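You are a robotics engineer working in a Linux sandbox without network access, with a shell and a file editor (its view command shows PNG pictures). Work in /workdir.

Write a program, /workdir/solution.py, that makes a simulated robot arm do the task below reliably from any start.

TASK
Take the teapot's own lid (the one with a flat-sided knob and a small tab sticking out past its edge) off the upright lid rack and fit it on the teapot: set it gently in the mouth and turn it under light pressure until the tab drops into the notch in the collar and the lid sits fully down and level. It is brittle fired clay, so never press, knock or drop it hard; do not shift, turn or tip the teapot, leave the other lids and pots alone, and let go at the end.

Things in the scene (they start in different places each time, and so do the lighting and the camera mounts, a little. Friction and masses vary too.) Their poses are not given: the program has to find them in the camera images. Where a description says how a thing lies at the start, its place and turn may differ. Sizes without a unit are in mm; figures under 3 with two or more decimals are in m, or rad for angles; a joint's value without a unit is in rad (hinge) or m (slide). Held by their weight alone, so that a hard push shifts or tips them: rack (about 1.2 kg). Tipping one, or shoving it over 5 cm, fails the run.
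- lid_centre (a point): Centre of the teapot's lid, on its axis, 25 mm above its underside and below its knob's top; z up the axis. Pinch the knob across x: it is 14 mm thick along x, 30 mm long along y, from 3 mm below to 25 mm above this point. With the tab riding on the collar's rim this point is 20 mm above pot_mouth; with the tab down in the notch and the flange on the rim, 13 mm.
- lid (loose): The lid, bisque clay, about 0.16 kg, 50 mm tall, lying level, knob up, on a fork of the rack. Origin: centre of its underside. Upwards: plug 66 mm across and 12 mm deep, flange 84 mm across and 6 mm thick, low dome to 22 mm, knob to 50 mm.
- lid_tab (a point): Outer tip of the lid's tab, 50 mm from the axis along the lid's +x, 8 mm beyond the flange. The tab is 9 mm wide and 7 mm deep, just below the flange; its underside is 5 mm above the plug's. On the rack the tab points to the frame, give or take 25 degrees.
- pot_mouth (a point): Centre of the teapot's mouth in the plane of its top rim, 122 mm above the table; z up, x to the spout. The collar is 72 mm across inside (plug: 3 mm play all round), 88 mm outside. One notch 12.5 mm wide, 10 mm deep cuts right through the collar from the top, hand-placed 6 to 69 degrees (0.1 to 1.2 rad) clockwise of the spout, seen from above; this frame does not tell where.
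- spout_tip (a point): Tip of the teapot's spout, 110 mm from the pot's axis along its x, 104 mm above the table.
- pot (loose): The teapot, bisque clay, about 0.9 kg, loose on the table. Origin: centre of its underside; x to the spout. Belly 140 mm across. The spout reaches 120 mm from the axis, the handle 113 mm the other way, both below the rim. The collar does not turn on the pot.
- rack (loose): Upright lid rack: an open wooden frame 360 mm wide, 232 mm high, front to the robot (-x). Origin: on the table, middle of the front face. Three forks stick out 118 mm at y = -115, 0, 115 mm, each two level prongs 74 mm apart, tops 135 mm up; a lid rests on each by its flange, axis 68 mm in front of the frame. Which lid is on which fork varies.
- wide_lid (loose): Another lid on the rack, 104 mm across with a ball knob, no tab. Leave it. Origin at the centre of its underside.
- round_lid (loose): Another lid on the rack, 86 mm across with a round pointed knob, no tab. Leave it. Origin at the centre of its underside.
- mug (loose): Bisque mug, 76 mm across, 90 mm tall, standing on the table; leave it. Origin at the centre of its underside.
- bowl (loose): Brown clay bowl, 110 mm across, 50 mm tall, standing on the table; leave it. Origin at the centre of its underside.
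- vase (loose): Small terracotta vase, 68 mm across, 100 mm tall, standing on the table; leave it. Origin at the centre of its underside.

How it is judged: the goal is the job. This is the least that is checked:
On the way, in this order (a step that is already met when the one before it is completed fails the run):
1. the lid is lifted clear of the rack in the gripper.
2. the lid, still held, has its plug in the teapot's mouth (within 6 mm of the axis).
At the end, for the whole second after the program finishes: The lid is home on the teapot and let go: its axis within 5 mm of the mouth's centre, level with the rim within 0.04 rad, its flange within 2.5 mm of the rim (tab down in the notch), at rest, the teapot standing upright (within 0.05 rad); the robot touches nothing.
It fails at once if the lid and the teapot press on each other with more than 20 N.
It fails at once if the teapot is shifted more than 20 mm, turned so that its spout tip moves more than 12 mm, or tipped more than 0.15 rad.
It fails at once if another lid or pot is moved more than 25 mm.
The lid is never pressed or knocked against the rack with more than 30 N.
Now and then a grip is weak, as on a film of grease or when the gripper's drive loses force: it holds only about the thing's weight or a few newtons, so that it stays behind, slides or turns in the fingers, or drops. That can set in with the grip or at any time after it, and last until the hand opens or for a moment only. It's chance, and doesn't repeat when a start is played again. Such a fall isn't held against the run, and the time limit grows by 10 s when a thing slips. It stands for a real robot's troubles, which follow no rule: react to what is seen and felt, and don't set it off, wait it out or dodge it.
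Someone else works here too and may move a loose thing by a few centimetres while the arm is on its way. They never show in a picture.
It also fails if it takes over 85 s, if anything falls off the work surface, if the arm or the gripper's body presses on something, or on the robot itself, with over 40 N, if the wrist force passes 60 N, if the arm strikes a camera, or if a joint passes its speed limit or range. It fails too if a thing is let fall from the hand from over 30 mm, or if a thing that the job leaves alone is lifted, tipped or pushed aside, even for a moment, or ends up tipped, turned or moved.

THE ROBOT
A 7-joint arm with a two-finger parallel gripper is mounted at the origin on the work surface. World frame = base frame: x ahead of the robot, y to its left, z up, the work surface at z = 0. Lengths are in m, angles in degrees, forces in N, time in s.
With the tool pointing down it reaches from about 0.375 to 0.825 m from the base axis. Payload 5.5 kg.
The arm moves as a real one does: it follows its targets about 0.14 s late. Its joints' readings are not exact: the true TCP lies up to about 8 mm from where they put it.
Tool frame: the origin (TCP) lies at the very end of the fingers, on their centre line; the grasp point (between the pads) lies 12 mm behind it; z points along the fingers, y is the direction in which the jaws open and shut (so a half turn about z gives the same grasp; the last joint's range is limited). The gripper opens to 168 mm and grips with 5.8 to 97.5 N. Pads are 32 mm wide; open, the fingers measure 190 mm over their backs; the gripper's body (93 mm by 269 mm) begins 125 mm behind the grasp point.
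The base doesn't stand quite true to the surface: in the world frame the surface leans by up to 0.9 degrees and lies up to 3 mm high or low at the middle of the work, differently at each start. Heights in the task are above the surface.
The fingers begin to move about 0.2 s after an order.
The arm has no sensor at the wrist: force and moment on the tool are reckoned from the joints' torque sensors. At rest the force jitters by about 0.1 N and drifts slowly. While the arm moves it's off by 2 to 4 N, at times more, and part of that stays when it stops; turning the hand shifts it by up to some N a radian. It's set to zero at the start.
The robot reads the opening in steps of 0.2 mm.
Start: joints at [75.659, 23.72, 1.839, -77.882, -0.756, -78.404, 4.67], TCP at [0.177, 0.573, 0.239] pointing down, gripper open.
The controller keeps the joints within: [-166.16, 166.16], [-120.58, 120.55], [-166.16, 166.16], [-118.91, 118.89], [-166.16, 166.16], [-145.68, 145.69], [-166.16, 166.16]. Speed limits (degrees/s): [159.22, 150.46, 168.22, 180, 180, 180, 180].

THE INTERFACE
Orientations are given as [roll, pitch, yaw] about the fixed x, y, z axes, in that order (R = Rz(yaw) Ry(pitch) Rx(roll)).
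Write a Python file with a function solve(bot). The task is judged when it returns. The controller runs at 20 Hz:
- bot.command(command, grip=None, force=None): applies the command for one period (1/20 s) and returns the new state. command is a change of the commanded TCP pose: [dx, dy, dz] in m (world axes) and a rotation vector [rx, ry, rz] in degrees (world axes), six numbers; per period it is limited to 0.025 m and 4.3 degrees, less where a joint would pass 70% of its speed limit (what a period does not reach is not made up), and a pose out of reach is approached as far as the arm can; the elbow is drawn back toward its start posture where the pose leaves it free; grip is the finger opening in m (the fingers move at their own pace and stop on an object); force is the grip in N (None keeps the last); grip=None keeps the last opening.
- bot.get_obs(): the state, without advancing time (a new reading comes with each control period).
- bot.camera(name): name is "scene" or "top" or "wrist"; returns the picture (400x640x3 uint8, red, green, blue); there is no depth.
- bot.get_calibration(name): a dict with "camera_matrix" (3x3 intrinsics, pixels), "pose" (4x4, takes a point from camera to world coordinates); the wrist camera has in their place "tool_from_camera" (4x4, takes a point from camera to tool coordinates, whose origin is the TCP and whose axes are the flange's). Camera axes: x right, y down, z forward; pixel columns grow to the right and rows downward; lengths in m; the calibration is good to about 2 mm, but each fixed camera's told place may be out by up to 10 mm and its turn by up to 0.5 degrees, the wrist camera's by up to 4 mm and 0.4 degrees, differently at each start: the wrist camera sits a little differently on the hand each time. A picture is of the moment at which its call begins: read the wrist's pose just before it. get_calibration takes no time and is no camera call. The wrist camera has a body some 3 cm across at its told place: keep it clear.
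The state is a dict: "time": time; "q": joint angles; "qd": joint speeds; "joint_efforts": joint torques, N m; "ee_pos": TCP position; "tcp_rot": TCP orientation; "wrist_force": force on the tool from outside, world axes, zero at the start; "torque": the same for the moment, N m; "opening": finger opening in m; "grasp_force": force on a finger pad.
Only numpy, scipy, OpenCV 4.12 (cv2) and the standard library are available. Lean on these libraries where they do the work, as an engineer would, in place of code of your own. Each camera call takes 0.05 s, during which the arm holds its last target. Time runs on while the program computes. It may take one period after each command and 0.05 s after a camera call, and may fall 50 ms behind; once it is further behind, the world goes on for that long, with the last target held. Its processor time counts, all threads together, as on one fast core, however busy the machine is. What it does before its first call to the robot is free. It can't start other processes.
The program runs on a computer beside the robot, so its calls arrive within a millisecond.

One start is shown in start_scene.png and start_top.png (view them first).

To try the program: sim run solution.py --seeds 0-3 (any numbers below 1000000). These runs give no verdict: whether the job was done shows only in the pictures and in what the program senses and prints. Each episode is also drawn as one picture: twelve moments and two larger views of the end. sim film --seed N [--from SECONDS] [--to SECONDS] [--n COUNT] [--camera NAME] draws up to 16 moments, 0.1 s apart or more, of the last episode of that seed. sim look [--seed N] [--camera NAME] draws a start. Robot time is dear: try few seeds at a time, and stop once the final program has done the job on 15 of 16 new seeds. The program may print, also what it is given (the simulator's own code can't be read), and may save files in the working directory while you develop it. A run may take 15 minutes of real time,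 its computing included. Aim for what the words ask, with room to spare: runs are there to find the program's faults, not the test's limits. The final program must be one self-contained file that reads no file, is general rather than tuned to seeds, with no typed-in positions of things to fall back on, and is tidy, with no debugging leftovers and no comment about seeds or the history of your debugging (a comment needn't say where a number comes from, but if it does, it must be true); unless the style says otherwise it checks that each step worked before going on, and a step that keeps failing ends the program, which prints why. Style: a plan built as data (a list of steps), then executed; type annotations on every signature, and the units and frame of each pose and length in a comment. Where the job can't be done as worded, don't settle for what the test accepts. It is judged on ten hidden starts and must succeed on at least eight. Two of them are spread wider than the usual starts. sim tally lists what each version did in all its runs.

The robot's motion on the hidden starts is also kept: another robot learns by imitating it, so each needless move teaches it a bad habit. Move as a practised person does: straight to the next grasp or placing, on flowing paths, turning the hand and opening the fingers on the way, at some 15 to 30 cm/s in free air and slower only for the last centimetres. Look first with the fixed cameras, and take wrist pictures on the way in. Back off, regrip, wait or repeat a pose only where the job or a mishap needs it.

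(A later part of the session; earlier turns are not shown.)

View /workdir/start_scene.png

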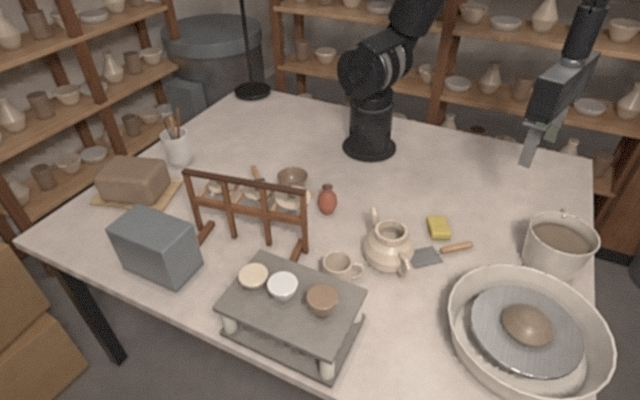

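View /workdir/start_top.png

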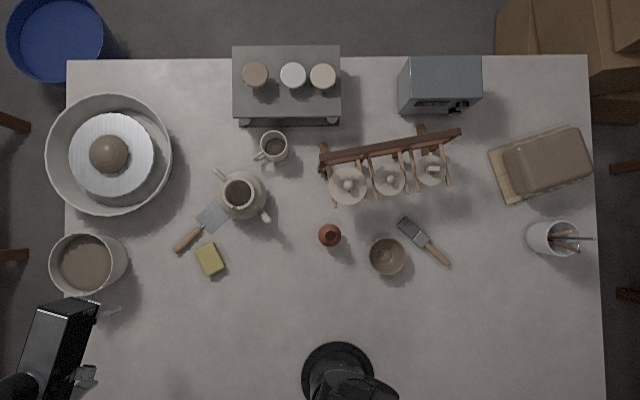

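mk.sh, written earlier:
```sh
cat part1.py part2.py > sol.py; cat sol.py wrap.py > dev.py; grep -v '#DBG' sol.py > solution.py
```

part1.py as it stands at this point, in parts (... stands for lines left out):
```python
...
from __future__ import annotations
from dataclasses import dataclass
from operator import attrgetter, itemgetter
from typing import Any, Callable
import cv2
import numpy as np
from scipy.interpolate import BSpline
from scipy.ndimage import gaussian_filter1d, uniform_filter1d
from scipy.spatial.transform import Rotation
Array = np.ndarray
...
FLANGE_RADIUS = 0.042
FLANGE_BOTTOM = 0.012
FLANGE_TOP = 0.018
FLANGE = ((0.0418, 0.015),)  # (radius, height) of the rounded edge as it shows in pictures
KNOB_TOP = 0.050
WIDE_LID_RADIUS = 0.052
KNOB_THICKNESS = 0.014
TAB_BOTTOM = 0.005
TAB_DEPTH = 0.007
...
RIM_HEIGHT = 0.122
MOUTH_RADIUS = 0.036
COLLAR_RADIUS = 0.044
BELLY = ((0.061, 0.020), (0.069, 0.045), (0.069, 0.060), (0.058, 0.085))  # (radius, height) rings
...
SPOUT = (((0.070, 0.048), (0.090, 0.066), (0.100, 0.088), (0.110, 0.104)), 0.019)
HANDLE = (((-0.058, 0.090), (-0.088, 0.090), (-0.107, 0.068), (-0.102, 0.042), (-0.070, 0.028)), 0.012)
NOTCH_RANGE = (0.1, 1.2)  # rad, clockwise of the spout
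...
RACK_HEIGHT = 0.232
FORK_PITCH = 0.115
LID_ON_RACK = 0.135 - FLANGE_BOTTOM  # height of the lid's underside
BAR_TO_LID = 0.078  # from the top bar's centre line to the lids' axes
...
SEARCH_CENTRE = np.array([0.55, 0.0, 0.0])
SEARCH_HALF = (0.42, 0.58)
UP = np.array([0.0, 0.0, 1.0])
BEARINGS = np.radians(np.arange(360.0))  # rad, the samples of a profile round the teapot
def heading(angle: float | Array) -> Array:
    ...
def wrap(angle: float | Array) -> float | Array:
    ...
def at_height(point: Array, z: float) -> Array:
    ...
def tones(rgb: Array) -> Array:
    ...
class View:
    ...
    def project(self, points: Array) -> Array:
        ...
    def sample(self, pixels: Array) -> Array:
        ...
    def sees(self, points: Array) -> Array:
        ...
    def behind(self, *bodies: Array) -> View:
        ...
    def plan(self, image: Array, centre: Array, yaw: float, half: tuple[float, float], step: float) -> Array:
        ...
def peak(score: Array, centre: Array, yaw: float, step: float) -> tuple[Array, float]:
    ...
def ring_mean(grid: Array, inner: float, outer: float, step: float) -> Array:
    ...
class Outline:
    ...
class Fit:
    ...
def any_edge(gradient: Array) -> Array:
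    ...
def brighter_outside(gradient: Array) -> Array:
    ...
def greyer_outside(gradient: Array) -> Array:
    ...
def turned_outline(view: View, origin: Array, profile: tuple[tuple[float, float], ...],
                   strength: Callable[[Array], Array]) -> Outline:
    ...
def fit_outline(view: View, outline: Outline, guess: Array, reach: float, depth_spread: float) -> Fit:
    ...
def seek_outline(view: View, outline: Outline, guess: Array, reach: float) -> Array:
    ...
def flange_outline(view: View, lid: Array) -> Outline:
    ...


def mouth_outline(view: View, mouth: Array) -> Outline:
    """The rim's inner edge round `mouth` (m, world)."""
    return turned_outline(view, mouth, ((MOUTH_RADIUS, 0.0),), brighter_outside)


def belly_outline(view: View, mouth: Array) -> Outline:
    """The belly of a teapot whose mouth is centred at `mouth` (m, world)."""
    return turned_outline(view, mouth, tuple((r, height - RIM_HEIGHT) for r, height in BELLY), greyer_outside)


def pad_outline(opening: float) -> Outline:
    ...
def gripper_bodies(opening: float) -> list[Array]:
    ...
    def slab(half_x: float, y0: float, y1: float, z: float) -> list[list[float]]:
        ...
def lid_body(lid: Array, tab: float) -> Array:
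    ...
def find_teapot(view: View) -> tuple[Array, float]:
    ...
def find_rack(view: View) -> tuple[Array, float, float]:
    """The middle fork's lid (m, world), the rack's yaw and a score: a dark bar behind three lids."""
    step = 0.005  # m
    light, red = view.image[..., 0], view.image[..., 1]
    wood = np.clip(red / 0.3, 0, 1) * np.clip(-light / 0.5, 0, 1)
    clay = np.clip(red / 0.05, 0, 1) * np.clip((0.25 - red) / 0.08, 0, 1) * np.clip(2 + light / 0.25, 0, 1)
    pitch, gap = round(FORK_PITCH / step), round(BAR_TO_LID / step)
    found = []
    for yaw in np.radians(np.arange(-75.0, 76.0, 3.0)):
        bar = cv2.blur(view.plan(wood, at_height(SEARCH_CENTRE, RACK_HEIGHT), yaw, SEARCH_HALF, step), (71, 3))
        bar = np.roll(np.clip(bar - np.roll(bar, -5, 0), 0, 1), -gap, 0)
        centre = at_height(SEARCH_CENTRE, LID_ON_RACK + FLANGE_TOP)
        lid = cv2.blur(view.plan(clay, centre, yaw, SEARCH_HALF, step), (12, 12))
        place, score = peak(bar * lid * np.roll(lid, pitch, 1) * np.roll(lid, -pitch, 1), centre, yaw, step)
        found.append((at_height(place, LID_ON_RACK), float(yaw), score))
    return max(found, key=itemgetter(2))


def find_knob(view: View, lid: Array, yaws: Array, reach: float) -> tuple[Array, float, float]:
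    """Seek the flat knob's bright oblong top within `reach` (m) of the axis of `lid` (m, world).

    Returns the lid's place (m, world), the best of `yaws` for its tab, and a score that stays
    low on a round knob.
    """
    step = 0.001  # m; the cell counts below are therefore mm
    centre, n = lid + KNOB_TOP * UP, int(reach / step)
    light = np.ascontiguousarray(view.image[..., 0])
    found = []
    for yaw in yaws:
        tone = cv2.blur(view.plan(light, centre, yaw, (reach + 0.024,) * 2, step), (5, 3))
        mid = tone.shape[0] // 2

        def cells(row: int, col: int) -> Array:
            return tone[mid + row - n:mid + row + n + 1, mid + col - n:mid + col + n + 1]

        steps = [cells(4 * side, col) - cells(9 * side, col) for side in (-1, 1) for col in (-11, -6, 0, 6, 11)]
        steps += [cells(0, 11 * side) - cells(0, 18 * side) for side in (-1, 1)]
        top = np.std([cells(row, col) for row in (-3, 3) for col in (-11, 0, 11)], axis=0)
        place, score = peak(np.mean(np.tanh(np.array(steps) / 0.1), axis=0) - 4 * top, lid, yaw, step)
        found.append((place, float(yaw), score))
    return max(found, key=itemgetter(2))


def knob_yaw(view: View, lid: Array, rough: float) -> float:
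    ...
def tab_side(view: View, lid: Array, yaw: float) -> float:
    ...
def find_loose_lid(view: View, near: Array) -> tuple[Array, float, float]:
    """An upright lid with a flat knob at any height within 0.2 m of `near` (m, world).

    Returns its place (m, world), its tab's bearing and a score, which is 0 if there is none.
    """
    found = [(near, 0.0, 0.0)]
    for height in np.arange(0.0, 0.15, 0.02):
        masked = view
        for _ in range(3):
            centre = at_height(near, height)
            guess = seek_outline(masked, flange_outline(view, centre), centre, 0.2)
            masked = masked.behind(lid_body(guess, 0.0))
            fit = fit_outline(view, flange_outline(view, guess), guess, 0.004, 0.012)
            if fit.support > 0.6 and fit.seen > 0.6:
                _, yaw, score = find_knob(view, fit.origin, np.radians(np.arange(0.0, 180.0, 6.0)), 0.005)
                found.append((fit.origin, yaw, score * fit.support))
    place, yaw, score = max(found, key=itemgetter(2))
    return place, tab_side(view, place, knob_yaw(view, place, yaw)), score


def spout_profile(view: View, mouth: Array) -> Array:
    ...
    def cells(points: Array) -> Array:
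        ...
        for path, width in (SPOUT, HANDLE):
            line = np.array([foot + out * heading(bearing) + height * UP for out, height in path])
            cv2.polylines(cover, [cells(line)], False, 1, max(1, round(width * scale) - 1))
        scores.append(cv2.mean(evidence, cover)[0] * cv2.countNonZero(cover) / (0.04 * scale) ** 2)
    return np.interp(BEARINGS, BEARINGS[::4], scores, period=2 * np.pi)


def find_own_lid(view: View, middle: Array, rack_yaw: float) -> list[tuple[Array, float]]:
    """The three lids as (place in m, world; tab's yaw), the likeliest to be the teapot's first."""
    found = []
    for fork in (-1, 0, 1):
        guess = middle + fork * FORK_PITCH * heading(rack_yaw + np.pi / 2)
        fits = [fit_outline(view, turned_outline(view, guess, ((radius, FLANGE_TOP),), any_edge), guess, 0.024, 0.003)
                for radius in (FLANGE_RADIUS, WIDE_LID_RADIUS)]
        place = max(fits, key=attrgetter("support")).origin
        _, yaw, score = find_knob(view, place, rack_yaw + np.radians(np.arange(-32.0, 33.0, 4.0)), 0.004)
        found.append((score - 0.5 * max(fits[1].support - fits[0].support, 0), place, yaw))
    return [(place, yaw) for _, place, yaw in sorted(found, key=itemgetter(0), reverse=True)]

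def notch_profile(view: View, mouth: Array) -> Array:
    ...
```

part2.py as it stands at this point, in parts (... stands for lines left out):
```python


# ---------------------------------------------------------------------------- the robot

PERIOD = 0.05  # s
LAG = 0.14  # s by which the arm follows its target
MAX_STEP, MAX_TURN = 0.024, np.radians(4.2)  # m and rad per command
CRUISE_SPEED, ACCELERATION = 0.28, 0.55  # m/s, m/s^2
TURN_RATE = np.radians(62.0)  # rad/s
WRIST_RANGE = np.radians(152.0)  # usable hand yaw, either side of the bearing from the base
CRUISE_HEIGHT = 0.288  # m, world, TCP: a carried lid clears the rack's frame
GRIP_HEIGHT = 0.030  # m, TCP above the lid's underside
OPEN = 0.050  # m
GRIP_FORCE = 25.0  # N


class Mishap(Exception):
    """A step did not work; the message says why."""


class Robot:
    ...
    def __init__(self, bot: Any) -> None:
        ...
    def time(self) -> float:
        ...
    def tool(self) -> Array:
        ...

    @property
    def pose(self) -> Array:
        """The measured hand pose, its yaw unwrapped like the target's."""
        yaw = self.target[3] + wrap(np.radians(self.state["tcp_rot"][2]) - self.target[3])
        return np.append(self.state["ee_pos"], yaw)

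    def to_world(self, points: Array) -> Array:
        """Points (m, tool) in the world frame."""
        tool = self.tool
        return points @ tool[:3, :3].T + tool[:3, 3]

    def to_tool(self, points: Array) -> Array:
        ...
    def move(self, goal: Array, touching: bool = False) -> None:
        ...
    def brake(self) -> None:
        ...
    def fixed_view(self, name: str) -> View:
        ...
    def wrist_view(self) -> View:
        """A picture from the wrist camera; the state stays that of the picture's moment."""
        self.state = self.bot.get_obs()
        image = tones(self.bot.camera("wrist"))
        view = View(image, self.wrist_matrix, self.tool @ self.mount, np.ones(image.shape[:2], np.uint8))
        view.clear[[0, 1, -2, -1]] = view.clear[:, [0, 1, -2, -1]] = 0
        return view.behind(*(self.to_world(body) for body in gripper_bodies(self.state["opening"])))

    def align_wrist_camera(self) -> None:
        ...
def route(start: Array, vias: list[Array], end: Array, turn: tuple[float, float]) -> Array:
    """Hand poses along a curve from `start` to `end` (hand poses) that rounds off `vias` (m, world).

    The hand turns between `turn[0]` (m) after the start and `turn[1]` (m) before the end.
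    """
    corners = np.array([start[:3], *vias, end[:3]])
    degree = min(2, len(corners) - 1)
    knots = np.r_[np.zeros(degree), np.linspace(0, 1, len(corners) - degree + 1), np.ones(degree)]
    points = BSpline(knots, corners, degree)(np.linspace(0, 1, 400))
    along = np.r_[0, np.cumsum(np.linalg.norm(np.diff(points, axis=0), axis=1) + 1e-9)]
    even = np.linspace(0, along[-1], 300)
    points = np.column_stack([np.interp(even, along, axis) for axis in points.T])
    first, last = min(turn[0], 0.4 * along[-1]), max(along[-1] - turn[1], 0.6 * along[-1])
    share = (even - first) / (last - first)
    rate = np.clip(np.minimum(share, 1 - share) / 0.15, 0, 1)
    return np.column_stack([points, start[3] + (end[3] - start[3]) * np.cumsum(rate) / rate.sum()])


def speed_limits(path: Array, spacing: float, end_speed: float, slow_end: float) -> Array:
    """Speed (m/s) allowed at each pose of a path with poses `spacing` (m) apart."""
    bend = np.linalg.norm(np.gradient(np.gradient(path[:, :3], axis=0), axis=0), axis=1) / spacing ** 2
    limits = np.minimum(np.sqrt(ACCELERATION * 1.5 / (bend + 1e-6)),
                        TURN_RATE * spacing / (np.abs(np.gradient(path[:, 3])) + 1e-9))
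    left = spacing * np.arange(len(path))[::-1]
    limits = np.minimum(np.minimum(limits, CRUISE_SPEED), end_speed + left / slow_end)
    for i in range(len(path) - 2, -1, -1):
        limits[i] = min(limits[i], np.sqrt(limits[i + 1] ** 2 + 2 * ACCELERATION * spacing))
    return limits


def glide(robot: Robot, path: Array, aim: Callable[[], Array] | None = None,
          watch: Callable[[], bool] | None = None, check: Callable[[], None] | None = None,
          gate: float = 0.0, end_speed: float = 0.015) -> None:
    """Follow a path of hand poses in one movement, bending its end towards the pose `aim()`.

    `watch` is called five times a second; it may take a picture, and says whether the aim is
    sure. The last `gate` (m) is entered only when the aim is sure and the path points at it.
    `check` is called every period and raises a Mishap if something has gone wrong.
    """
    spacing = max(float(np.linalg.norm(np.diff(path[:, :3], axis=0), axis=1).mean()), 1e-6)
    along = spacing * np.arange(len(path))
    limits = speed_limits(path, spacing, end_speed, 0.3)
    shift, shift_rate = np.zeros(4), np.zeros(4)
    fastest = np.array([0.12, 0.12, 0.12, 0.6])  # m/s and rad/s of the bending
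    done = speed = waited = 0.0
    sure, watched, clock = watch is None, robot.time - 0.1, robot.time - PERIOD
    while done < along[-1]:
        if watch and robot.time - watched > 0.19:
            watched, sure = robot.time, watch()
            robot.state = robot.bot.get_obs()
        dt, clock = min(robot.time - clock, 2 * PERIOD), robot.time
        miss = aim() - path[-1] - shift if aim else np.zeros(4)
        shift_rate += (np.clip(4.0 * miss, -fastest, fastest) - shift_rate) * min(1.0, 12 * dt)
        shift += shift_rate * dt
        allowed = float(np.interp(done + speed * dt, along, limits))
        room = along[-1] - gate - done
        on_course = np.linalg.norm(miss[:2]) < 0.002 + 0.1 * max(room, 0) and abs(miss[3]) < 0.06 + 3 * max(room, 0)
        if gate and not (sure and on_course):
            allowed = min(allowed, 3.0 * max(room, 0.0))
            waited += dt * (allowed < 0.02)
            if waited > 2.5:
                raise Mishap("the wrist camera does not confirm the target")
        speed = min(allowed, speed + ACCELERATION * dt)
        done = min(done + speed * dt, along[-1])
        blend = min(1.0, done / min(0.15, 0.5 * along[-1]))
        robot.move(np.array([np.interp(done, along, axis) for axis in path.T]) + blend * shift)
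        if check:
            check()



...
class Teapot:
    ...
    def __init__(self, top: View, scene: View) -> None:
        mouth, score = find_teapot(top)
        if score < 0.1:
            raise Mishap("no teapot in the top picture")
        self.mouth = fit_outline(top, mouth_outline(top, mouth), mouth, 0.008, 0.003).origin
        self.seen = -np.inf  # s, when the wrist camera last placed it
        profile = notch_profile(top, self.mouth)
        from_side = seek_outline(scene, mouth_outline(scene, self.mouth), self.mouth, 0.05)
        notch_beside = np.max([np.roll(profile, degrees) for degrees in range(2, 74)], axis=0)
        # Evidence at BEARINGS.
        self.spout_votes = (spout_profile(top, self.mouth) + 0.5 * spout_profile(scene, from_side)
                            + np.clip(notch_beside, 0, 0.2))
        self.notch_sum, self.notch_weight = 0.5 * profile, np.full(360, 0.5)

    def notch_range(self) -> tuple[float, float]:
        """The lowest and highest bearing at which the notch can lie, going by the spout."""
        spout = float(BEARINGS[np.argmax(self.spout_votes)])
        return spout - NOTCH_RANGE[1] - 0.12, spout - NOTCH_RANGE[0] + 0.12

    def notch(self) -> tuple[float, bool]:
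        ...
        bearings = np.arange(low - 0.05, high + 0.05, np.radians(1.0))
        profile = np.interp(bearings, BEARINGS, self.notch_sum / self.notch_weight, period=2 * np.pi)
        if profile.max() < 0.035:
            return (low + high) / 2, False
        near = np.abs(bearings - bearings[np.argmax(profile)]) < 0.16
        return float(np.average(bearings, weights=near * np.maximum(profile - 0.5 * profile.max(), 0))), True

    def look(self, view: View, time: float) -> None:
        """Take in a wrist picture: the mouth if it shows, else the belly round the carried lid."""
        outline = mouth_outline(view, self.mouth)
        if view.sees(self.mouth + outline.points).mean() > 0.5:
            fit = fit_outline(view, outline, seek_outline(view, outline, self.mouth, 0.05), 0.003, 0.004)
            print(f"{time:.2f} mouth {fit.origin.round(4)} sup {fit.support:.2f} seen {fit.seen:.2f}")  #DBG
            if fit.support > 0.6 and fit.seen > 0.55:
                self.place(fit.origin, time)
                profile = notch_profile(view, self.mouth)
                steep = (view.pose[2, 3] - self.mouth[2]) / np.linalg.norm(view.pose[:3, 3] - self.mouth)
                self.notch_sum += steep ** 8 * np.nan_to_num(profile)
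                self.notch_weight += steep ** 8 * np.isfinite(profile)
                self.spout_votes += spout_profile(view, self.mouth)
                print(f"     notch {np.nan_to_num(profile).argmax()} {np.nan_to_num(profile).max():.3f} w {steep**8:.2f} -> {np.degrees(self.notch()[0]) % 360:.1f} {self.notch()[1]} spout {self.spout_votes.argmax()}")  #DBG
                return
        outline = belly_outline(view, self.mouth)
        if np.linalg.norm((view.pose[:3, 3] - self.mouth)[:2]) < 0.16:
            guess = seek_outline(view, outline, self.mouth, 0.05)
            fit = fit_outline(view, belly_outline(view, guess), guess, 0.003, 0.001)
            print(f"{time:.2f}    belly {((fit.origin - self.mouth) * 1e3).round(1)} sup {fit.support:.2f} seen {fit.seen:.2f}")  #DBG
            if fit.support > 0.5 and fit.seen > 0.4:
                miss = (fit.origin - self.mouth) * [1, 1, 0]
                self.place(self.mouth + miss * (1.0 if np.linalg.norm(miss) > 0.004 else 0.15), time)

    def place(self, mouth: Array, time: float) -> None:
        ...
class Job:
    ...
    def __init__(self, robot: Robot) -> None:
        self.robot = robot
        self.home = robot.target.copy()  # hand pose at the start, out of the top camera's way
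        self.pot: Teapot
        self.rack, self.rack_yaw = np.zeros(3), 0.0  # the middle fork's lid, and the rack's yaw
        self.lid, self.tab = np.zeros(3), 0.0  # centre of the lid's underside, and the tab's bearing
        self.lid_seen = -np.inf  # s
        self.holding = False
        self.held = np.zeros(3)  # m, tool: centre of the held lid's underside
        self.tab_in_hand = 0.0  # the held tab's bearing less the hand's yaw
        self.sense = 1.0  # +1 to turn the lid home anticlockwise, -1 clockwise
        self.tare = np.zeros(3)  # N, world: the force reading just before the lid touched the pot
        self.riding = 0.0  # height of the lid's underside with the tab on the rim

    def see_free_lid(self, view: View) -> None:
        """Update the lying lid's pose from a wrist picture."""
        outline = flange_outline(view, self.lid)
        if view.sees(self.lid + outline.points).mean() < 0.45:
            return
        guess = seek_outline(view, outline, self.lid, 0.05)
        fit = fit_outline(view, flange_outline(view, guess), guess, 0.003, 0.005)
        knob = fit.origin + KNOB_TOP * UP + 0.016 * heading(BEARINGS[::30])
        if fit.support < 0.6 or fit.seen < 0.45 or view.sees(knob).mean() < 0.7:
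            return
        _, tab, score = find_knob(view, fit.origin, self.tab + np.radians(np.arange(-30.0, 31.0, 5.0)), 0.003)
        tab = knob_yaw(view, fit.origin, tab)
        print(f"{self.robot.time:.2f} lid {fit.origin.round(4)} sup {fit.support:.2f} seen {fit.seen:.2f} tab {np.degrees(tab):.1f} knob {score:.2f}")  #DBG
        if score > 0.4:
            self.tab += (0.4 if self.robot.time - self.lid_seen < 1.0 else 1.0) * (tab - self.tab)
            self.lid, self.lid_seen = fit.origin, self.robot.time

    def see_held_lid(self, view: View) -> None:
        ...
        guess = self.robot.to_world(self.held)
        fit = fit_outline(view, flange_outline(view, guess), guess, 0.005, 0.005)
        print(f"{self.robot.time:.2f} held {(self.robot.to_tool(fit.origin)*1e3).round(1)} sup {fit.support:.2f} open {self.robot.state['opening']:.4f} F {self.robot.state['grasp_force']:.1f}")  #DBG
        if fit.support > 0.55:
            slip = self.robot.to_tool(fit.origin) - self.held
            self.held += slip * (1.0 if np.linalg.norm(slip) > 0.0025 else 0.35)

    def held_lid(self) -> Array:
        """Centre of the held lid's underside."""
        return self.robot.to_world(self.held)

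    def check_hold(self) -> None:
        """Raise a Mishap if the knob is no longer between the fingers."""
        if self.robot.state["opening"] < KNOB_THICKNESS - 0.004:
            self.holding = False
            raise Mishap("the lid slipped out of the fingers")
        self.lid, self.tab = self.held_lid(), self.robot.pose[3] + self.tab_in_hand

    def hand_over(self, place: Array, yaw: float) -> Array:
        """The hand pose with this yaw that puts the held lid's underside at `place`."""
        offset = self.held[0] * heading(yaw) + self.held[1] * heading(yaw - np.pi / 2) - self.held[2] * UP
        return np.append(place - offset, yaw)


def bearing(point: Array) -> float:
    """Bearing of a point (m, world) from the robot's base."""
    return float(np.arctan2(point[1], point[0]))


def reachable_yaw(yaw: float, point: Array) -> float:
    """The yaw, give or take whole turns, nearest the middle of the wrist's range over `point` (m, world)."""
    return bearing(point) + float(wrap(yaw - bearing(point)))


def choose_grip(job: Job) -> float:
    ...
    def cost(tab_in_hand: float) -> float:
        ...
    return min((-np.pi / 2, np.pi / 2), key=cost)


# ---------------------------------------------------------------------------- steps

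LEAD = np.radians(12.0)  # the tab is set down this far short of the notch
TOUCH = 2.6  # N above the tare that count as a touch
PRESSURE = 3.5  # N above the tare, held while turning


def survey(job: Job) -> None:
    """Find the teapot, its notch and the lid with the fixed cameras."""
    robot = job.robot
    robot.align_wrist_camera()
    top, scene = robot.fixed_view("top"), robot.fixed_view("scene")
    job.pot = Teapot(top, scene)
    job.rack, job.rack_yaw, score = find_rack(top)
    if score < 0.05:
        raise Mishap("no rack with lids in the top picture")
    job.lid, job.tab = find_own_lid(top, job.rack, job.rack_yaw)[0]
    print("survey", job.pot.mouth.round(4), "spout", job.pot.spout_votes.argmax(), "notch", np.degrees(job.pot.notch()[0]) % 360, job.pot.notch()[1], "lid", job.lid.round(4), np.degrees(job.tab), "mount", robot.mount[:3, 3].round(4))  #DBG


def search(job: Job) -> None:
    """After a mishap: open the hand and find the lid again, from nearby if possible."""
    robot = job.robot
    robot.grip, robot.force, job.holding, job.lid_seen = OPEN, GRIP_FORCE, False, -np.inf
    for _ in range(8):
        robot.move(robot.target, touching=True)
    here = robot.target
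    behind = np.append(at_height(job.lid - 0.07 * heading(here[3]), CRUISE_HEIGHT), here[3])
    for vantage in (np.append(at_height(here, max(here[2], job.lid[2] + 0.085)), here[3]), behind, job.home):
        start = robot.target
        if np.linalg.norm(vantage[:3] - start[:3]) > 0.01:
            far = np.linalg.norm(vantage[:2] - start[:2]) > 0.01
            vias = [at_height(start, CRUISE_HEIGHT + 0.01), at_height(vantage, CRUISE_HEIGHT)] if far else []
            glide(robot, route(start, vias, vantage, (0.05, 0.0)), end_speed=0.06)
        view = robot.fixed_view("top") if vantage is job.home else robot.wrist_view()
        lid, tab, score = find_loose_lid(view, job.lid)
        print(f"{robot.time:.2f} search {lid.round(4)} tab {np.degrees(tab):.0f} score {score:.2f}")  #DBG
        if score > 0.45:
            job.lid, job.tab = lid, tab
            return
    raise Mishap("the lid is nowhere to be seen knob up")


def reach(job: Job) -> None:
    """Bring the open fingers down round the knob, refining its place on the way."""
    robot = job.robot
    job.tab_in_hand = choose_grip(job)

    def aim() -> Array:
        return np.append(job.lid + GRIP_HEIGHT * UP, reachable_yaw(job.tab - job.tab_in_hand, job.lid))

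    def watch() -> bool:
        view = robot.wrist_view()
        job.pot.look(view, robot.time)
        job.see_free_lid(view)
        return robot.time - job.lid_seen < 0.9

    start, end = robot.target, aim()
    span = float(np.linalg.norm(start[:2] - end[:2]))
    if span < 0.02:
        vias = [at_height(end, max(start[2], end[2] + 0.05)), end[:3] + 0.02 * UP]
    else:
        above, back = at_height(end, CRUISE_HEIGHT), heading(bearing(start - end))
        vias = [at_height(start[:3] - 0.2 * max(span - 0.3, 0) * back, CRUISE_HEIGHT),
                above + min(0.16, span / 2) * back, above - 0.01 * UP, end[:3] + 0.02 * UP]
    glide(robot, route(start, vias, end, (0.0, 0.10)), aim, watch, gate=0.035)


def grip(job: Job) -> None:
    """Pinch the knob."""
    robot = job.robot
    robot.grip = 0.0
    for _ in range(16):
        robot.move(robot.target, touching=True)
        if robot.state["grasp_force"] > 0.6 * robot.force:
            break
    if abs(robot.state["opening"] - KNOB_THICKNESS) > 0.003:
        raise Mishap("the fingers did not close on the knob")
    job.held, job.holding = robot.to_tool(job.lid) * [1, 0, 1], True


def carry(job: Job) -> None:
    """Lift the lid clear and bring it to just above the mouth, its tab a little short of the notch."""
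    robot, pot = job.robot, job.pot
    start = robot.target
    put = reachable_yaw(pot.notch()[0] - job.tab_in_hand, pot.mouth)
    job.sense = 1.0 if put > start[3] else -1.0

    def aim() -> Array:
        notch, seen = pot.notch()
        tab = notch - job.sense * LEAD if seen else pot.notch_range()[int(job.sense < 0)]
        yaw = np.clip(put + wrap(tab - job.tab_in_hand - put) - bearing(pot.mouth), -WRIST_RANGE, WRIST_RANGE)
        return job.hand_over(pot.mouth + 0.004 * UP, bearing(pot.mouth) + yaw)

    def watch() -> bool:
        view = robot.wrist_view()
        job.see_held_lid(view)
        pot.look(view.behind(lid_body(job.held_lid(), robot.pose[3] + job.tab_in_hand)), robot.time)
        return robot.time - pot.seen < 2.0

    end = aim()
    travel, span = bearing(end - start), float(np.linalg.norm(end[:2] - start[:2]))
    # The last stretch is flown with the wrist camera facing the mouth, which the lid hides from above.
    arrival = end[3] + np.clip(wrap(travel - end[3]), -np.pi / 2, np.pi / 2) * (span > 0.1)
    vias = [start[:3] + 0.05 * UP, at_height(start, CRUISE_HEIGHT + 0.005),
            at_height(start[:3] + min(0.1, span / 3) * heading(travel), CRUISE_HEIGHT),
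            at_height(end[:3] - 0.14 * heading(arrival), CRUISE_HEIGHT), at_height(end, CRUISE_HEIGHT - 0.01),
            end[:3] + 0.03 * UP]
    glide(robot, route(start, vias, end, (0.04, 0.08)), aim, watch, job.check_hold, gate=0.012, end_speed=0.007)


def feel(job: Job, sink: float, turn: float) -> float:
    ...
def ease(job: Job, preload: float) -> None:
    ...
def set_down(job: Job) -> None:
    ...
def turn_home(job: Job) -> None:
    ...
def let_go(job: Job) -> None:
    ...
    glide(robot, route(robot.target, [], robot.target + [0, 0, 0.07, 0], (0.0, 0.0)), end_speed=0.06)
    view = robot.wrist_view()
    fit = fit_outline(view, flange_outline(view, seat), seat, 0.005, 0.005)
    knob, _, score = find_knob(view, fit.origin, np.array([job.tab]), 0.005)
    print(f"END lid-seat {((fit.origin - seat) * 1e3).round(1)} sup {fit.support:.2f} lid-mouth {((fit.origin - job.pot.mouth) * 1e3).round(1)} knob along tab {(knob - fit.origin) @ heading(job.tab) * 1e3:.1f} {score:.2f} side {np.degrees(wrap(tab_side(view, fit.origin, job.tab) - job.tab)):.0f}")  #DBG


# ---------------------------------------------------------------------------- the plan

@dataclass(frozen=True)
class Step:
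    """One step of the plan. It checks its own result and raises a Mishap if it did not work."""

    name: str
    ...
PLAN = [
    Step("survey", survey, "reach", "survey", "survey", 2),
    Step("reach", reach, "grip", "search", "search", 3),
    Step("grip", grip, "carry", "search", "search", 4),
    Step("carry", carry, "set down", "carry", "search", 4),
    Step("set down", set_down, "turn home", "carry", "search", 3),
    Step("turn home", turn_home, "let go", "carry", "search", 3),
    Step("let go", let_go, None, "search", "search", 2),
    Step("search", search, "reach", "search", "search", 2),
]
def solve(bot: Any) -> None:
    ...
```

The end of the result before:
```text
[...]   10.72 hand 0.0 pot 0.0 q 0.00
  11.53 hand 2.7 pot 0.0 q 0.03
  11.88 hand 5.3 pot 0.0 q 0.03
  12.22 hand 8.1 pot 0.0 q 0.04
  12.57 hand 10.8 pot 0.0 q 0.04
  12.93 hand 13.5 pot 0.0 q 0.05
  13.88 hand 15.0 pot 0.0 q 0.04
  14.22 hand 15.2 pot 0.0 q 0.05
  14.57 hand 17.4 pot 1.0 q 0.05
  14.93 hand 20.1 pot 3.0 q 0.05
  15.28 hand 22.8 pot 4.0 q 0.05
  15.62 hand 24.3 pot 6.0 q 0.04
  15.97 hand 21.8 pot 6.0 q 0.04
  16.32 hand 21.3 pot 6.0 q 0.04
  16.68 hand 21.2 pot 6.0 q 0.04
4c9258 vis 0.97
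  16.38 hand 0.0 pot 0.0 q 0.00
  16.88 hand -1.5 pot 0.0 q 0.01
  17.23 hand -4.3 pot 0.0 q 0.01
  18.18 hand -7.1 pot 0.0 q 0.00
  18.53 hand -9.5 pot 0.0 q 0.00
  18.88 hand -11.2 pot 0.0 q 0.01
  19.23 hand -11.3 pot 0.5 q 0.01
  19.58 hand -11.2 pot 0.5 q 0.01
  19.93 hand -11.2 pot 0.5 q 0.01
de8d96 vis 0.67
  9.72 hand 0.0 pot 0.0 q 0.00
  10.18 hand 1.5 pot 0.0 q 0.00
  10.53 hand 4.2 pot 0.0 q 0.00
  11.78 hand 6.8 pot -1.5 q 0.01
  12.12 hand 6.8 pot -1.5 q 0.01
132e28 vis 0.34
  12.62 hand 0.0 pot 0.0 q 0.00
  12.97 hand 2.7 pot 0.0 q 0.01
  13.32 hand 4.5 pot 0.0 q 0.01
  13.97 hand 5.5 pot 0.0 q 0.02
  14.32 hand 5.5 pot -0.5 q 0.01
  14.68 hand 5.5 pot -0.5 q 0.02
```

```bash
cd /workdir; python3 - <<'E'
import re
def rep(s,a,b):
    assert a in s, a
    return s.replace(a,b)
def between(s,a,b,new):
    i=s.index(a); j=s.index(b,i); return s[:i]+new+s[j:]
s=open("part1.py").read()
s=rep(s,'''def belly_outline''','''def rim_outline(view: View, mouth: Array) -> Outline:
    """Both edges of the rim round `mouth` (m, world); together they give its distance better."""
    edges = [turned_outline(view, mouth, ((radius, 0.0),), any_edge) for radius in (MOUTH_RADIUS, COLLAR_RADIUS)]
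    return Outline(np.vstack([e.points for e in edges]), np.vstack([e.normals for e in edges]), any_edge)


def belly_outline''')
s+='''

def limb_strips(view: View, mouth: Array, spout: float) -> Array:
    """Redness along arcs that cross the spout and the handle, half a degree to a column; NaN if hidden."""
    limbs = np.vstack([np.linspace(a, b, 4) for a, b in (SPOUT[0][1:3], SPOUT[0][2:4], HANDLE[0][1:3])])
    arcs = heading(spout + np.radians(np.arange(-24.0, 24.1, 0.5)))
    points = mouth + (limbs[:, 1:, None] - RIM_HEIGHT) * UP + limbs[:, :1, None] * arcs
    return np.where(view.sees(points), np.clip(view.sample(view.project(points))[..., 1], 0, 0.15), np.nan)


def turn_between(before: Array, after: Array) -> float:
    """How far (rad, anticlockwise) the teapot turned between two limb_strips(); 0 if it does not show."""
    shifts = np.arange(-12, 13)
    squares = np.array([(before[:, 12:-12] - np.roll(after, -shift, axis=1)[:, 12:-12]) ** 2 for shift in shifts])
    common = np.isfinite(squares).all(axis=0)
    if common.mean() < 0.1:
        return 0.0
    cost = squares[:, common].mean(axis=1)
    return float(np.radians(shifts[np.argmin(cost)] / 2)) if cost.min() < 0.4 * cost.mean() else 0.0
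'''
s=between(s,"def find_own_lid","    found = []",'''def find_own_lid(view: View, middle: Array, rack_yaw: float) -> tuple[Array, float, bool]:
    """The racked lid with the flat knob: its place (m, world), its tab's bearing, and whether it is beyond doubt."""
''')
s=rep(s,"    return [(place, yaw) for _, place, yaw in sorted(found, key=itemgetter(0), reverse=True)]",'''    _, second, (score, place, yaw) = sorted(found, key=itemgetter(0))
    return place, yaw, score > max(0.65, second[0] + 0.3)''')
s=s.replace("within 0.2 m of `near`","within 0.25 m of `near`").replace("centre, 0.2)","centre, 0.25)")
open("part1.py","w").write(s)

s=open("part2.py").read()
s=rep(s,"MAX_STEP, MAX_TURN = 0.024, np.radians(4.2)  # m and rad per command","MAX_STEP, MAX_TURN = 0.020, np.radians(4.2)  # m and rad per command\nMAX_WRIST_TURN = np.radians(5.3)  # rad of the last joint per command; the controller cuts longer steps short")
s=rep(s,"TURN_RATE = np.radians(62.0)  # rad/s","TURN_RATE, WRIST_RATE = np.radians(60.0), np.radians(76.0)  # rad/s, of the hand and of the last joint\nINNER_REACH = 0.385  # m from the base axis")
s=between(s,"    def move(","    def brake",'''    @property
    def elapsed(self) -> float:
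        """Time (s) that the next command has to cover: one period, or two after a picture."""
        return float(np.clip(self.time - self.history[-1][0] + PERIOD, PERIOD, 2 * PERIOD))

    def move(self, goal: Array, touching: bool = False) -> None:
        """One control period towards a hand pose. Unless `touching`, the arm's standing error is trimmed."""
        change = goal - self.target
        change[:3] *= min(1.0, MAX_STEP / max(np.linalg.norm(change[:3]), 1e-9))
        swing = bearing(self.target + change) - bearing(self.target)
        change[3] = np.clip(np.clip(change[3], swing - MAX_WRIST_TURN, swing + MAX_WRIST_TURN), -MAX_TURN, MAX_TURN)
        self.velocity = change / self.elapsed
        trim = np.zeros(4)
        if not touching:
            times, poses = zip(*self.history)
            error = [np.interp(self.time - LAG, times, axis) for axis in np.array(poses).T] - self.pose
            pace = np.append(np.full(3, np.linalg.norm(self.velocity[:3])), abs(self.velocity[3]) + 0.1)
            slack = np.array([0.0007, 0.0007, 0.0015, 0.004]) + 0.04 * pace
            trim = np.clip(0.12 * (error - np.clip(error, -slack, slack)), -0.002, 0.002)
        self.target = self.target + change
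        sent = change + trim
        self.state = self.bot.command([*sent[:3], 0.0, 0.0, np.degrees(sent[3])], grip=self.grip, force=self.force)
        self.history = self.history[-8:] + [(self.time, self.target.copy())]
        self.forces = self.forces[-11:] + [np.array(self.state["wrist_force"])]

    def check_free(self) -> None:
        """Raise a Mishap if the hand has run into something."""
        if np.linalg.norm(self.forces[-1] - self.forces[0]) > 13.0:
            self.velocity = np.zeros(4)
            self.move(self.pose, touching=True)
            self.velocity = np.zeros(4)
            raise Mishap("the hand ran into something")

''')
s=rep(s,'''    along = np.r_[0, np.cumsum(np.linalg.norm(np.diff(points''','''    radius = np.linalg.norm(points[:, :2], axis=1)
    push = gaussian_filter1d(np.maximum(min(INNER_REACH, radius[0], radius[-1]) - radius, 0), 12)
    points[:, :2] *= (1 + push / radius)[:, None]
    along = np.r_[0, np.cumsum(np.linalg.norm(np.diff(points''')
s=between(s,"    limits = np.minimum(np.sqrt(ACC","    for i in range(len(path) - 2",'''    wrist = path[:, 3] - np.arctan2(path[:, 1], path[:, 0])
    left = spacing * np.arange(len(path))[::-1]
    limits = np.min([np.sqrt(1.5 * ACCELERATION / (bend + 1e-6)),
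                     TURN_RATE * spacing / (np.abs(np.gradient(path[:, 3])) + 1e-9),
                     WRIST_RATE * spacing / (np.abs(np.gradient(wrist)) + 1e-9),
                     np.minimum(end_speed + left / 0.3, CRUISE_SPEED)], axis=0)
''')
s=rep(s,"end_speed: float, slow_end: float)","end_speed: float)");s=rep(s,"end_speed, 0.3)","end_speed)")
s=rep(s,"sure, watched, clock = watch is None, robot.time - 0.1, robot.time - PERIOD","sure, watched = watch is None, robot.time - 0.1")
s=rep(s,"            robot.state = robot.bot.get_obs()\n        dt, clock = min(robot.time - clock, 2 * PERIOD), robot.time","            robot.refresh()\n        dt = robot.elapsed")
s=rep(s,"waited > 2.5","waited > 2.0")
s=rep(s,'''    def to_world''','''    def refresh(self) -> None:
        """Read the state anew, as after a picture."""
        self.state = self.bot.get_obs()

    def to_world''')
s=rep(s,"        self.state = self.bot.get_obs()\n        image","        self.refresh()\n        image")
# move bearing() to the geometry section
s=between(s,"def bearing(","def reachable_yaw","")
p=open("part1.py").read()
p=rep(p,"def wrap(",'''def bearing(vector: Array) -> float:
    """Bearing (rad) of a vector (world axes); for a point, as seen from the robot's base."""
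    return float(np.arctan2(vector[1], vector[0]))


def wrap(''');open("part1.py","w").write(p)

s=rep(s,'''    def notch_range''','''    @property
    def spout(self) -> float:
        return float(BEARINGS[np.argmax(self.spout_votes)])

    def notch_range''')
s=rep(s,'''        spout = float(BEARINGS[np.argmax(self.spout_votes)])
        return spout - NOTCH_RANGE[1] - 0.12, spout - NOTCH_RANGE[0] + 0.12''','''        return self.spout - NOTCH_RANGE[1] - 0.12, self.spout - NOTCH_RANGE[0] + 0.12''')
s=between(s,"    def look(self","class Job",'''    def see_mouth(self, view: View, time: float) -> bool:
        """Take in a wrist picture, if it shows enough of the mouth; says whether it did."""
        outline = mouth_outline(view, self.mouth)
        if view.sees(self.mouth + outline.points).mean() < 0.5:
            return False
        rough = fit_outline(view, outline, seek_outline(view, outline, self.mouth, 0.05), 0.003, 0.003)
        if rough.support < 0.6 or rough.seen < 0.55:
            return False
        mouth = fit_outline(view, rim_outline(view, rough.origin), rough.origin, 0.0015, 0.003).origin
        self.place(mouth, view, time)
        profile = notch_profile(view, mouth)
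        weight = ((view.pose[2, 3] - mouth[2]) / np.linalg.norm(view.pose[:3, 3] - mouth)) ** 8  # best from above
        self.notch_sum += weight * np.nan_to_num(profile)
        self.notch_weight += weight * np.isfinite(profile)
        self.spout_votes += spout_profile(view, mouth)
        print(f"{time:.2f} mouth {mouth.round(4)} sup {rough.support:.2f} seen {rough.seen:.2f} notch {np.nan_to_num(profile).argmax()} {np.nan_to_num(profile).max():.3f} w {weight:.2f} -> {np.degrees(self.notch()[0]) % 360:.1f} {self.notch()[1]} spout {self.spout_votes.argmax()}")  #DBG
        return True

    def see_belly(self, view: View, time: float) -> None:
        """Follow the pot by its belly, which still shows when the carried lid hides the mouth."""
        if np.linalg.norm((view.pose[:3, 3] - self.mouth)[:2]) > 0.14:
            return
        guess = seek_outline(view, belly_outline(view, self.mouth), self.mouth, 0.05)
        fit = fit_outline(view, belly_outline(view, guess), guess, 0.003, 0.001)
        print(f"{time:.2f}    belly {((fit.origin - self.mouth) * 1e3).round(1)} sup {fit.support:.2f} seen {fit.seen:.2f}")  #DBG
        if fit.support > 0.5 and fit.seen > 0.45:
            miss = (fit.origin - self.mouth) * [1, 1, 0]
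            if np.linalg.norm(miss) > 0.005:
                self.trust_belly = 0.5
            self.place(self.mouth + miss * (1.0 if np.linalg.norm(miss) > 0.005 else self.trust_belly), view, time)

    def place(self, mouth: Array, view: View, time: float) -> None:
        """Accept a new place for the mouth. A pot that was moved may have been turned as well."""
        if np.linalg.norm((mouth - self.mouth)[:2]) > (0.010 if np.isfinite(self.seen) else 0.025):
            turns = np.arange(-60, 61)  # degrees
            votes = spout_profile(view, mouth)[(np.argmax(self.spout_votes) + turns) % 360]
            turn = int(turns[np.argmax(votes)]) if votes.max() > votes[56:65].max() + 0.05 else 0
            print(f"{time:.2f} POT MOVED {((mouth - self.mouth) * 1e3).round(1)} turn {turn}")  #DBG
            self.spout_votes, self.notch_sum, self.notch_weight = (
                0.15 * np.roll(evidence, turn) for evidence in (self.spout_votes, self.notch_sum, self.notch_weight))
        self.mouth, self.seen = mouth, time


''')
s=rep(s,"        self.place(mouth, view, time)\n","        self.place(mouth, view, time)\n        self.trust_belly = 0.06\n")
s=rep(s,"last placed it\n","last placed it\n        self.trust_belly = 0.5  # share of a belly sighting's correction that is taken over\n")
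s=rep(s,"        self.holding = False\n        self.held = np.zeros(3)  # m, tool: centre of the held lid's underside\n","        self.own_lid = False  # whether the knob has shown that this is the teapot's lid\n        self.holding = False\n        self.held = np.zeros(3)  # m, tool: centre of the held lid's underside\n        self.held_fits: list[Array] = []  # m, tool: its sightings since it last slipped\n")
s=between(s,"        knob = fit.origin + KNOB_TOP","    def held_lid",'''        if fit.support < 0.6 or fit.seen < 0.45:
            return
        if view.sees(fit.origin + KNOB_TOP * UP + 0.016 * heading(BEARINGS[::30])).mean() > 0.7:
            _, tab, score = find_knob(view, fit.origin, self.tab + np.radians(np.arange(-30.0, 31.0, 5.0)), 0.003)
            print(f"{self.robot.time:.2f} lid {fit.origin.round(4)} sup {fit.support:.2f} seen {fit.seen:.2f} tab {np.degrees(knob_yaw(view, fit.origin, tab)):.1f} knob {score:.2f}")  #DBG
            if score > 0.55:
                self.own_lid = True
                self.tab += 0.6 * (knob_yaw(view, fit.origin, tab) - self.tab)
        self.lid, self.lid_seen = fit.origin, self.robot.time

    def see_held_lid(self, view: View) -> None:
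        """Update where the lid sits in the hand from a wrist picture; grip harder if it has slid."""
        guess = self.held_lid()
        fit = fit_outline(view, flange_outline(view, guess), guess, 0.005, 0.005)
        print(f"{self.robot.time:.2f} held {(self.robot.to_tool(fit.origin)*1e3).round(1)} sup {fit.support:.2f} open {self.robot.state['opening']:.4f} F {self.robot.state['grasp_force']:.1f}")  #DBG
        if fit.support < 0.55:
            return
        self.held_fits.append(self.robot.to_tool(fit.origin))
        slips = np.linalg.norm((np.array(self.held_fits[-2:]) - self.held) / [0.002, 0.002, 0.003], axis=1)
        if len(self.held_fits) > 1 and (slips.min() > 1 or slips[-1] > 1.8):
            print(f"{self.robot.time:.2f} SLID")  #DBG
            self.held_fits, self.robot.force = self.held_fits[-1:], FIRM_GRIP_FORCE
        self.held = np.median(self.held_fits[-15:], axis=0)

''')
s=rep(s,"GRIP_FORCE = 25.0  # N","GRIP_FORCE, FIRM_GRIP_FORCE = 25.0, 50.0  # N")
s=rep(s,"job.lid, job.tab = find_own_lid(top, job.rack, job.rack_yaw)[0]","job.lid, job.tab, job.own_lid = find_own_lid(top, job.rack, job.rack_yaw)")
s=rep(s,'''        if score > 0.45:
            job.lid, job.tab = lid, tab''','''        if score > 0.5:
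            job.lid, job.tab, job.own_lid = lid, tab, True''')
s=rep(s,"        job.pot.look(view, robot.time)\n","        job.pot.see_mouth(view, robot.time)\n")
s=rep(s,"return robot.time - job.lid_seen < 0.9","return job.own_lid and robot.time - job.lid_seen < 0.7")
s=rep(s,"aim, watch, gate=0.035)","aim, watch, robot.check_free, gate=0.035)")
s=rep(s,"    job.held, job.holding = robot.to_tool(job.lid) * [1, 0, 1], True","    job.held, job.held_fits, job.holding = robot.to_tool(job.lid) * [1, 0, 1], [], True")
s=rep(s,'''        pot.look(view.behind(lid_body(job.held_lid(), robot.pose[3] + job.tab_in_hand)), robot.time)
        return robot.time - pot.seen < 2.0
''','''        view = view.behind(lid_body(job.held_lid(), job.tab))
        if not pot.see_mouth(view, robot.time):
            pot.see_belly(view, robot.time)
        return robot.time - pot.seen < 2.0

    def check() -> None:
        job.check_hold()
        robot.check_free()
''')
s=rep(s,"aim, watch, job.check_hold, gate=0.012","aim, watch, check, gate=0.012")
s=between(s,"def feel(","# ---------------------------------------------------------------------------- the plan",'''def feel(job: Job, lower: float, turn: float = 0.0, slide: Array | float = 0.0) -> float:
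    """One period of lowering (m), turning (rad) and sliding (m, world) the lid, yielding to side forces.

    Returns how hard (N) the lid then presses down.
    """
    robot = job.robot
    side = (np.mean(robot.forces[-3:], axis=0) - job.tare) * [1, 1, 0]
    give = 0.0006 * robot.elapsed * side * max(1 - 2.0 / max(np.linalg.norm(side), 1e-6), 0)
    goal = robot.target + np.append(give + slide - lower * UP, 0.0)
    goal += job.hand_over(np.zeros(3), goal[3] + turn) - job.hand_over(np.zeros(3), goal[3])
    goal[2] = max(goal[2], min(robot.pose[2] - MAX_LEAD, robot.target[2]))
    robot.move(goal, touching=True)
    job.check_hold()
    print(f"  feel {robot.time:.2f} tgt {(robot.target[2]-robot.pose[2])*1e3:.2f} d {(job.pot.mouth - job.held_lid())[2]*1e3:.2f} off {((job.held_lid()-job.pot.mouth)[:2]*1e3).round(1)} tab {np.degrees(wrap(job.tab - job.pot.notch()[0])):.1f} F {(robot.forces[-1]-job.tare).round(1)}")  #DBG
    return float(robot.forces[-1][2] - job.tare[2])


def ease(job: Job, preload: float) -> None:
    """Drop the target's lead over the arm, but for `preload` (m), so that the push stops growing."""
    robot = job.robot
    robot.move(np.append(at_height(robot.target, robot.pose[2] - preload), robot.target[3]), touching=True)


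def set_down(job: Job) -> None:
    """Lower the plug into the mouth until the tab touches the rim."""
    robot, pot = job.robot, job.pot
    job.tare = np.median(robot.forces[-6:], axis=0)
    for period in range(140):
        if period % 5 == 0:
            view = robot.wrist_view()
            job.see_held_lid(view)
            if job.depth() < -0.001:
                pot.see_belly(view.behind(lid_body(job.held_lid(), job.tab)), robot.time)
            robot.refresh()
        depth, miss = job.depth(), (pot.mouth - job.held_lid()) * [1, 1, 0]
        off = float(np.linalg.norm(miss))
        speed = 0.0 if depth < 0 and off > 0.0015 - 0.2 * depth else 0.007 if depth < 0.002 else 0.0045
        slide = miss / max(off, 1e-6) * np.clip(2.0 * (off - 0.0006), 0, 0.04)
        if feel(job, speed * robot.elapsed, slide=slide * robot.elapsed) > TOUCH:
            break
        job.tare += 0.1 * (np.median(robot.forces[-8:-2], axis=0) - job.tare)
        if depth > FLANGE_BOTTOM + 0.006:
            raise Mishap("the lid met no rim")
    else:
        raise Mishap("the lid would not centre on the mouth")
    ease(job, 0.0004)
    job.riding = job.depth()
    print(f"TOUCH depth {job.riding * 1e3:.1f}")  #DBG
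    if job.riding < 0.0013:
        raise Mishap("the plug landed on the rim")


def follow_down(job: Job) -> None:
    """Lower the lid, without turning it, until it is borne again."""
    robot = job.robot
    for period in range(80):
        sunk = job.depth() - job.riding
        if feel(job, (0.006 if sunk < 0.003 else 0.004) * robot.elapsed) > TOUCH:
            break
        if sunk > TAB_DEPTH + 0.005:
            raise Mishap("the lid met no seat")
        if period % 6 == 5 and sunk < 0.003 or period % 6 == 5 and sunk > TAB_DEPTH:
            job.see_held_lid(robot.wrist_view())
            robot.refresh()
    ease(job, 0.0)


def turn_home(job: Job) -> None:
    """Turn the lid under light pressure until the tab drops, and follow it down."""
    robot, pot = job.robot, job.pot
    if job.riding > FLANGE_BOTTOM - 0.0015:
        job.riding = TAB_BOTTOM  # the tab went straight into the notch
        return
    (notch, seen), (low, high) = pot.notch(), pot.notch_range()
    limbs = None
    level, press, felt, rate, reversals = job.riding, PRESSURE, PRESSURE, 0.0, 0
    for period in range(500):
        dragged = 0.0
        if period % 3 == 0:
            view = robot.wrist_view()
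            job.see_held_lid(view)
            strips = limb_strips(view, pot.mouth, pot.spout)
            limbs = strips if limbs is None else limbs
            dragged = job.sense * turn_between(limbs, strips)
            print(f"  dragged {np.degrees(dragged):.1f}")  #DBG
            robot.refresh()
        if dragged > np.radians(1.8):  # the pot follows the lid, so the tab has caught in the notch
            feel(job, 0.0, -job.sense * (dragged + rate * LAG))
            follow_down(job)
            job.riding = min(job.riding, TAB_BOTTOM + 0.001)
            print(f"DRAGGED sunk {(job.depth() - job.riding) * 1e3:.1f}")  #DBG
            return
        if job.depth() > level + 0.0013:
            follow_down(job)
            print(f"DOWN sunk {(job.depth() - job.riding) * 1e3:.1f}")  #DBG
            if job.depth() > job.riding + 0.6 * TAB_DEPTH:
                return
            level, press, felt, rate = job.depth(), PRESSURE, PRESSURE, 0.0
        tab = notch + wrap(job.tab - notch)
        wrist = job.sense * (robot.target[3] - bearing(pot.mouth))
        if wrist > WRIST_RANGE + 0.1 or (tab > high + 0.05 if job.sense > 0 else tab < low - 0.05):
            job.sense, rate, reversals = -job.sense, 0.0, reversals + 1
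            if reversals == 2:
                break
        # The lid turns only while the rim bears the tab, so it comes to rest by itself over the notch.
        dt = robot.elapsed
        wanted = np.radians(9.0 if seen and abs(tab - notch) < 0.3 else 11.0) * np.clip((press - 0.8) / 1.4, 0, 1)
        rate += (wanted - rate) * min(1.0, dt / 0.12)
        change = 0.6 * (press - felt)
        felt += change
        lower = -0.0002 * change + dt * (0.0003 * (PRESSURE - felt) + 0.003 * (felt < 1.0))
        press = feel(job, lower, job.sense * rate * dt)
    job.holding = False  # a fresh grip may give the wrist the room it lacks
    raise Mishap("the tab found no notch")


def let_go(job: Job) -> None:
    """Open the fingers, rise, and see that the lid has stayed home."""
    robot, pot = job.robot, job.pot
    robot.grip, job.holding = OPEN, False
    for _ in range(20):
        robot.move(robot.target, touching=True)
        if robot.state["opening"] > KNOB_THICKNESS + 0.008:
            break
    glide(robot, route(robot.target, [], robot.target + [0, 0, 0.06, 0], (0.0, 0.0)), end_speed=0.08)
    view = robot.wrist_view()
    fit = fit_outline(view, flange_outline(view, job.lid), job.lid, 0.005, 0.005)
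    sunk = pot.mouth[2] - fit.origin[2] - job.riding
    knob, _, score = find_knob(view, fit.origin, np.array([job.tab]), 0.005)  #DBG
    print(f"END sunk {sunk * 1e3:.1f} sup {fit.support:.2f} lid-mouth {((fit.origin - job.pot.mouth) * 1e3).round(1)} knob along tab {(knob - fit.origin) @ heading(job.tab) * 1e3:.1f} {score:.2f} tab-notch {np.degrees(wrap(job.tab - pot.notch()[0])):.1f} side {np.degrees(wrap(tab_side(view, fit.origin, job.tab) - job.tab)):.0f}")  #DBG
    if fit.support < 0.5 or sunk < 0.6 * TAB_DEPTH:
        raise Mishap("the lid does not sit fully down")


''')
s=rep(s,"period % 6 == 5 and sunk < 0.003 or period % 6 == 5 and sunk > TAB_DEPTH","period % 6 == 5 and not 0.003 < sunk < TAB_DEPTH + 0.001")
s=rep(s,"        self.riding = 0.0  # height of the lid's underside with the tab on the rim","        self.riding = 0.0  # m: depth() with the tab on the rim")
s=rep(s,"    def check_hold",'''    def depth(self) -> float:
        """How far (m) the held lid's underside is below the rim."""
        return float(self.pot.mouth[2] - self.held_lid()[2])

    def check_hold''')
s=rep(s,"PRESSURE = 3.5  # N above the tare, held while turning","PRESSURE = 3.2  # N above the tare, held while turning\nMAX_LEAD = 0.0022  # m by which the target may run ahead of the arm while feeling downward")
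open("part2.py","w").write(s)
E
cat > summ.py <<'E'
import sys,pickle,re,numpy as np
txt=open(sys.argv[1]).read()
for blk in re.split(r"(?=^seed \d+: )",txt,flags=re.M)[1:]:
    L=blk.splitlines();print(L[0],"|",L[1].split(":",1)[1] if len(L)>1 else "")
    F=[list(map(float,re.search(r"F \[(.*)\]",l).group(1).split())) for l in L if "feel" in l]
    dr=[float(l.split()[-1]) for l in L if "  dragged" in l]
    mo=[l for l in L if " mouth [" in l and "END" not in l]
    for l in L[2:]:
        if not re.search(r"feel|held \[|belly \[|\d mouth \[|\d lid \[|  dragged|printed|drawn|^\d+ run",l): print("  ",l.strip())
    kn=[l.split()[-1] for l in L if re.search(r"\d lid \[",l) and "survey" not in l]
    print("   knob",*kn)
    if mo: print("   last",mo[-1].strip())
    if F: F=np.array(F);print(f"   Fz max {F[:,2].max():.1f} side max {np.linalg.norm(F[:,:2],axis=1).max():.1f} dragged",min(dr,default=0),max(dr,default=0))
E
sh mk.sh; sim run dev.py --seeds 3,4,7,8 > out.txt; python3 summ.py out.txt
```

```text
seed 3: ran (16.31 s, 0.06 s of it while the program computed) |  {'wrist_N': 6.83, 'joint_speed': 0.28}
   LOG ccf207
   survey [0.5727 0.2809 0.1211] spout 172 notch 164.51944337415867 True lid [ 0.4817 -0.0632  0.1228] 16.000000000000004 mount [ 0.0684 -0.0249 -0.2356]
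   TOUCH depth 4.8
   DOWN sunk 5.0
   END sunk 6.2 sup 1.00 lid-mouth [ -0.   -0.2 -10.9] knob along tab 1.0 0.89 tab-notch 3.6 side 0
   The lid is home after 15.0 s.
   knob 0.95 0.95 0.97 0.96 0.77 0.47
   last 8.16 mouth [0.5733 0.2926 0.1233] sup 0.91 seen 0.73 notch 163 0.502 w 0.98 -> 164.0 True spout 172
   Fz max 5.7 side max 2.3 dragged 0.0 0.0
seed 4: ran (16.93 s, 0.08 s of it while the program computed) |  {'wrist_N': 17.79, 'joint_speed': 0.5}
   LOG 4c9258
   survey [0.5929 0.2803 0.1213] spout 232 notch 220.48694797136585 True lid [ 0.5005 -0.292   0.124 ] -29.000000000000004 mount [ 0.0697 -0.0249 -0.2401]
   TOUCH depth 7.0
   DOWN sunk 6.2
   END sunk 5.3 sup 0.94 lid-mouth [  0.5   0.6 -12.3] knob along tab 0.0 0.77 tab-notch 1.8 side -180
   The lid is home after 15.6 s.
   knob 0.82 0.80 -0.21 -0.11 0.08
   last 8.33 mouth [0.6012 0.2832 0.1278] sup 0.94 seen 0.57 notch 21 0.006 w 0.89 -> 223.0 True spout 232
   Fz max 8.7 side max 2.8 dragged -0.0 -0.0
seed 7: ran (16.3 s) |  {'wrist_N': 8.19, 'joint_speed': 0.26}
   LOG 9b27b5
   survey [0.5851 0.1705 0.1209] spout 64 notch 26.757743316496487 False lid [ 0.6388 -0.1276  0.1232] -9.0 mount [ 0.0686 -0.0242 -0.2361]
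   TOUCH depth 2.7
   DOWN sunk 2.0
   DOWN sunk 8.6
   END sunk 5.1 sup 0.83 lid-mouth [ 1.7 -0.5 -7.8] knob along tab -4.0 -0.29 tab-notch 0.2 side -180
   The lid is home after 14.9 s.
   knob 0.92 0.57 0.27 0.55 0.60
   last 6.95 mouth [0.5878 0.1763 0.1278] sup 0.97 seen 0.64 notch 34 0.073 w 0.95 -> 33.5 True spout 64
   Fz max 9.5 side max 2.5 dragged 0.0 0.0
seed 8: ran (14.9 s, 0.05 s of it while the program computed) |  {'wrist_N': 9.97, 'joint_speed': 0.42}
   LOG 34438c
   survey [0.4695 0.2153 0.1208] spout 12 notch 310.75286000352435 True lid [ 0.5302 -0.1662  0.1227] 14.0 mount [ 0.0699 -0.024  -0.236 ]
   TOUCH depth 3.8
   DOWN sunk 7.1
   END sunk 5.2 sup 0.94 lid-mouth [ 0.3  0.1 -9. ] knob along tab 0.0 0.54 tab-notch 0.7 side -180
   The lid is home after 13.6 s.
   knob 0.82 0.84 0.23 -0.36 -0.14 -0.31
   last 7.20 mouth [0.474  0.2291 0.1218] sup 0.90 seen 0.90 notch 170 0.016 w 0.98 -> 310.3 True spout 12
   Fz max 11.2 side max 2.8 dragged -0.0 -0.0
```

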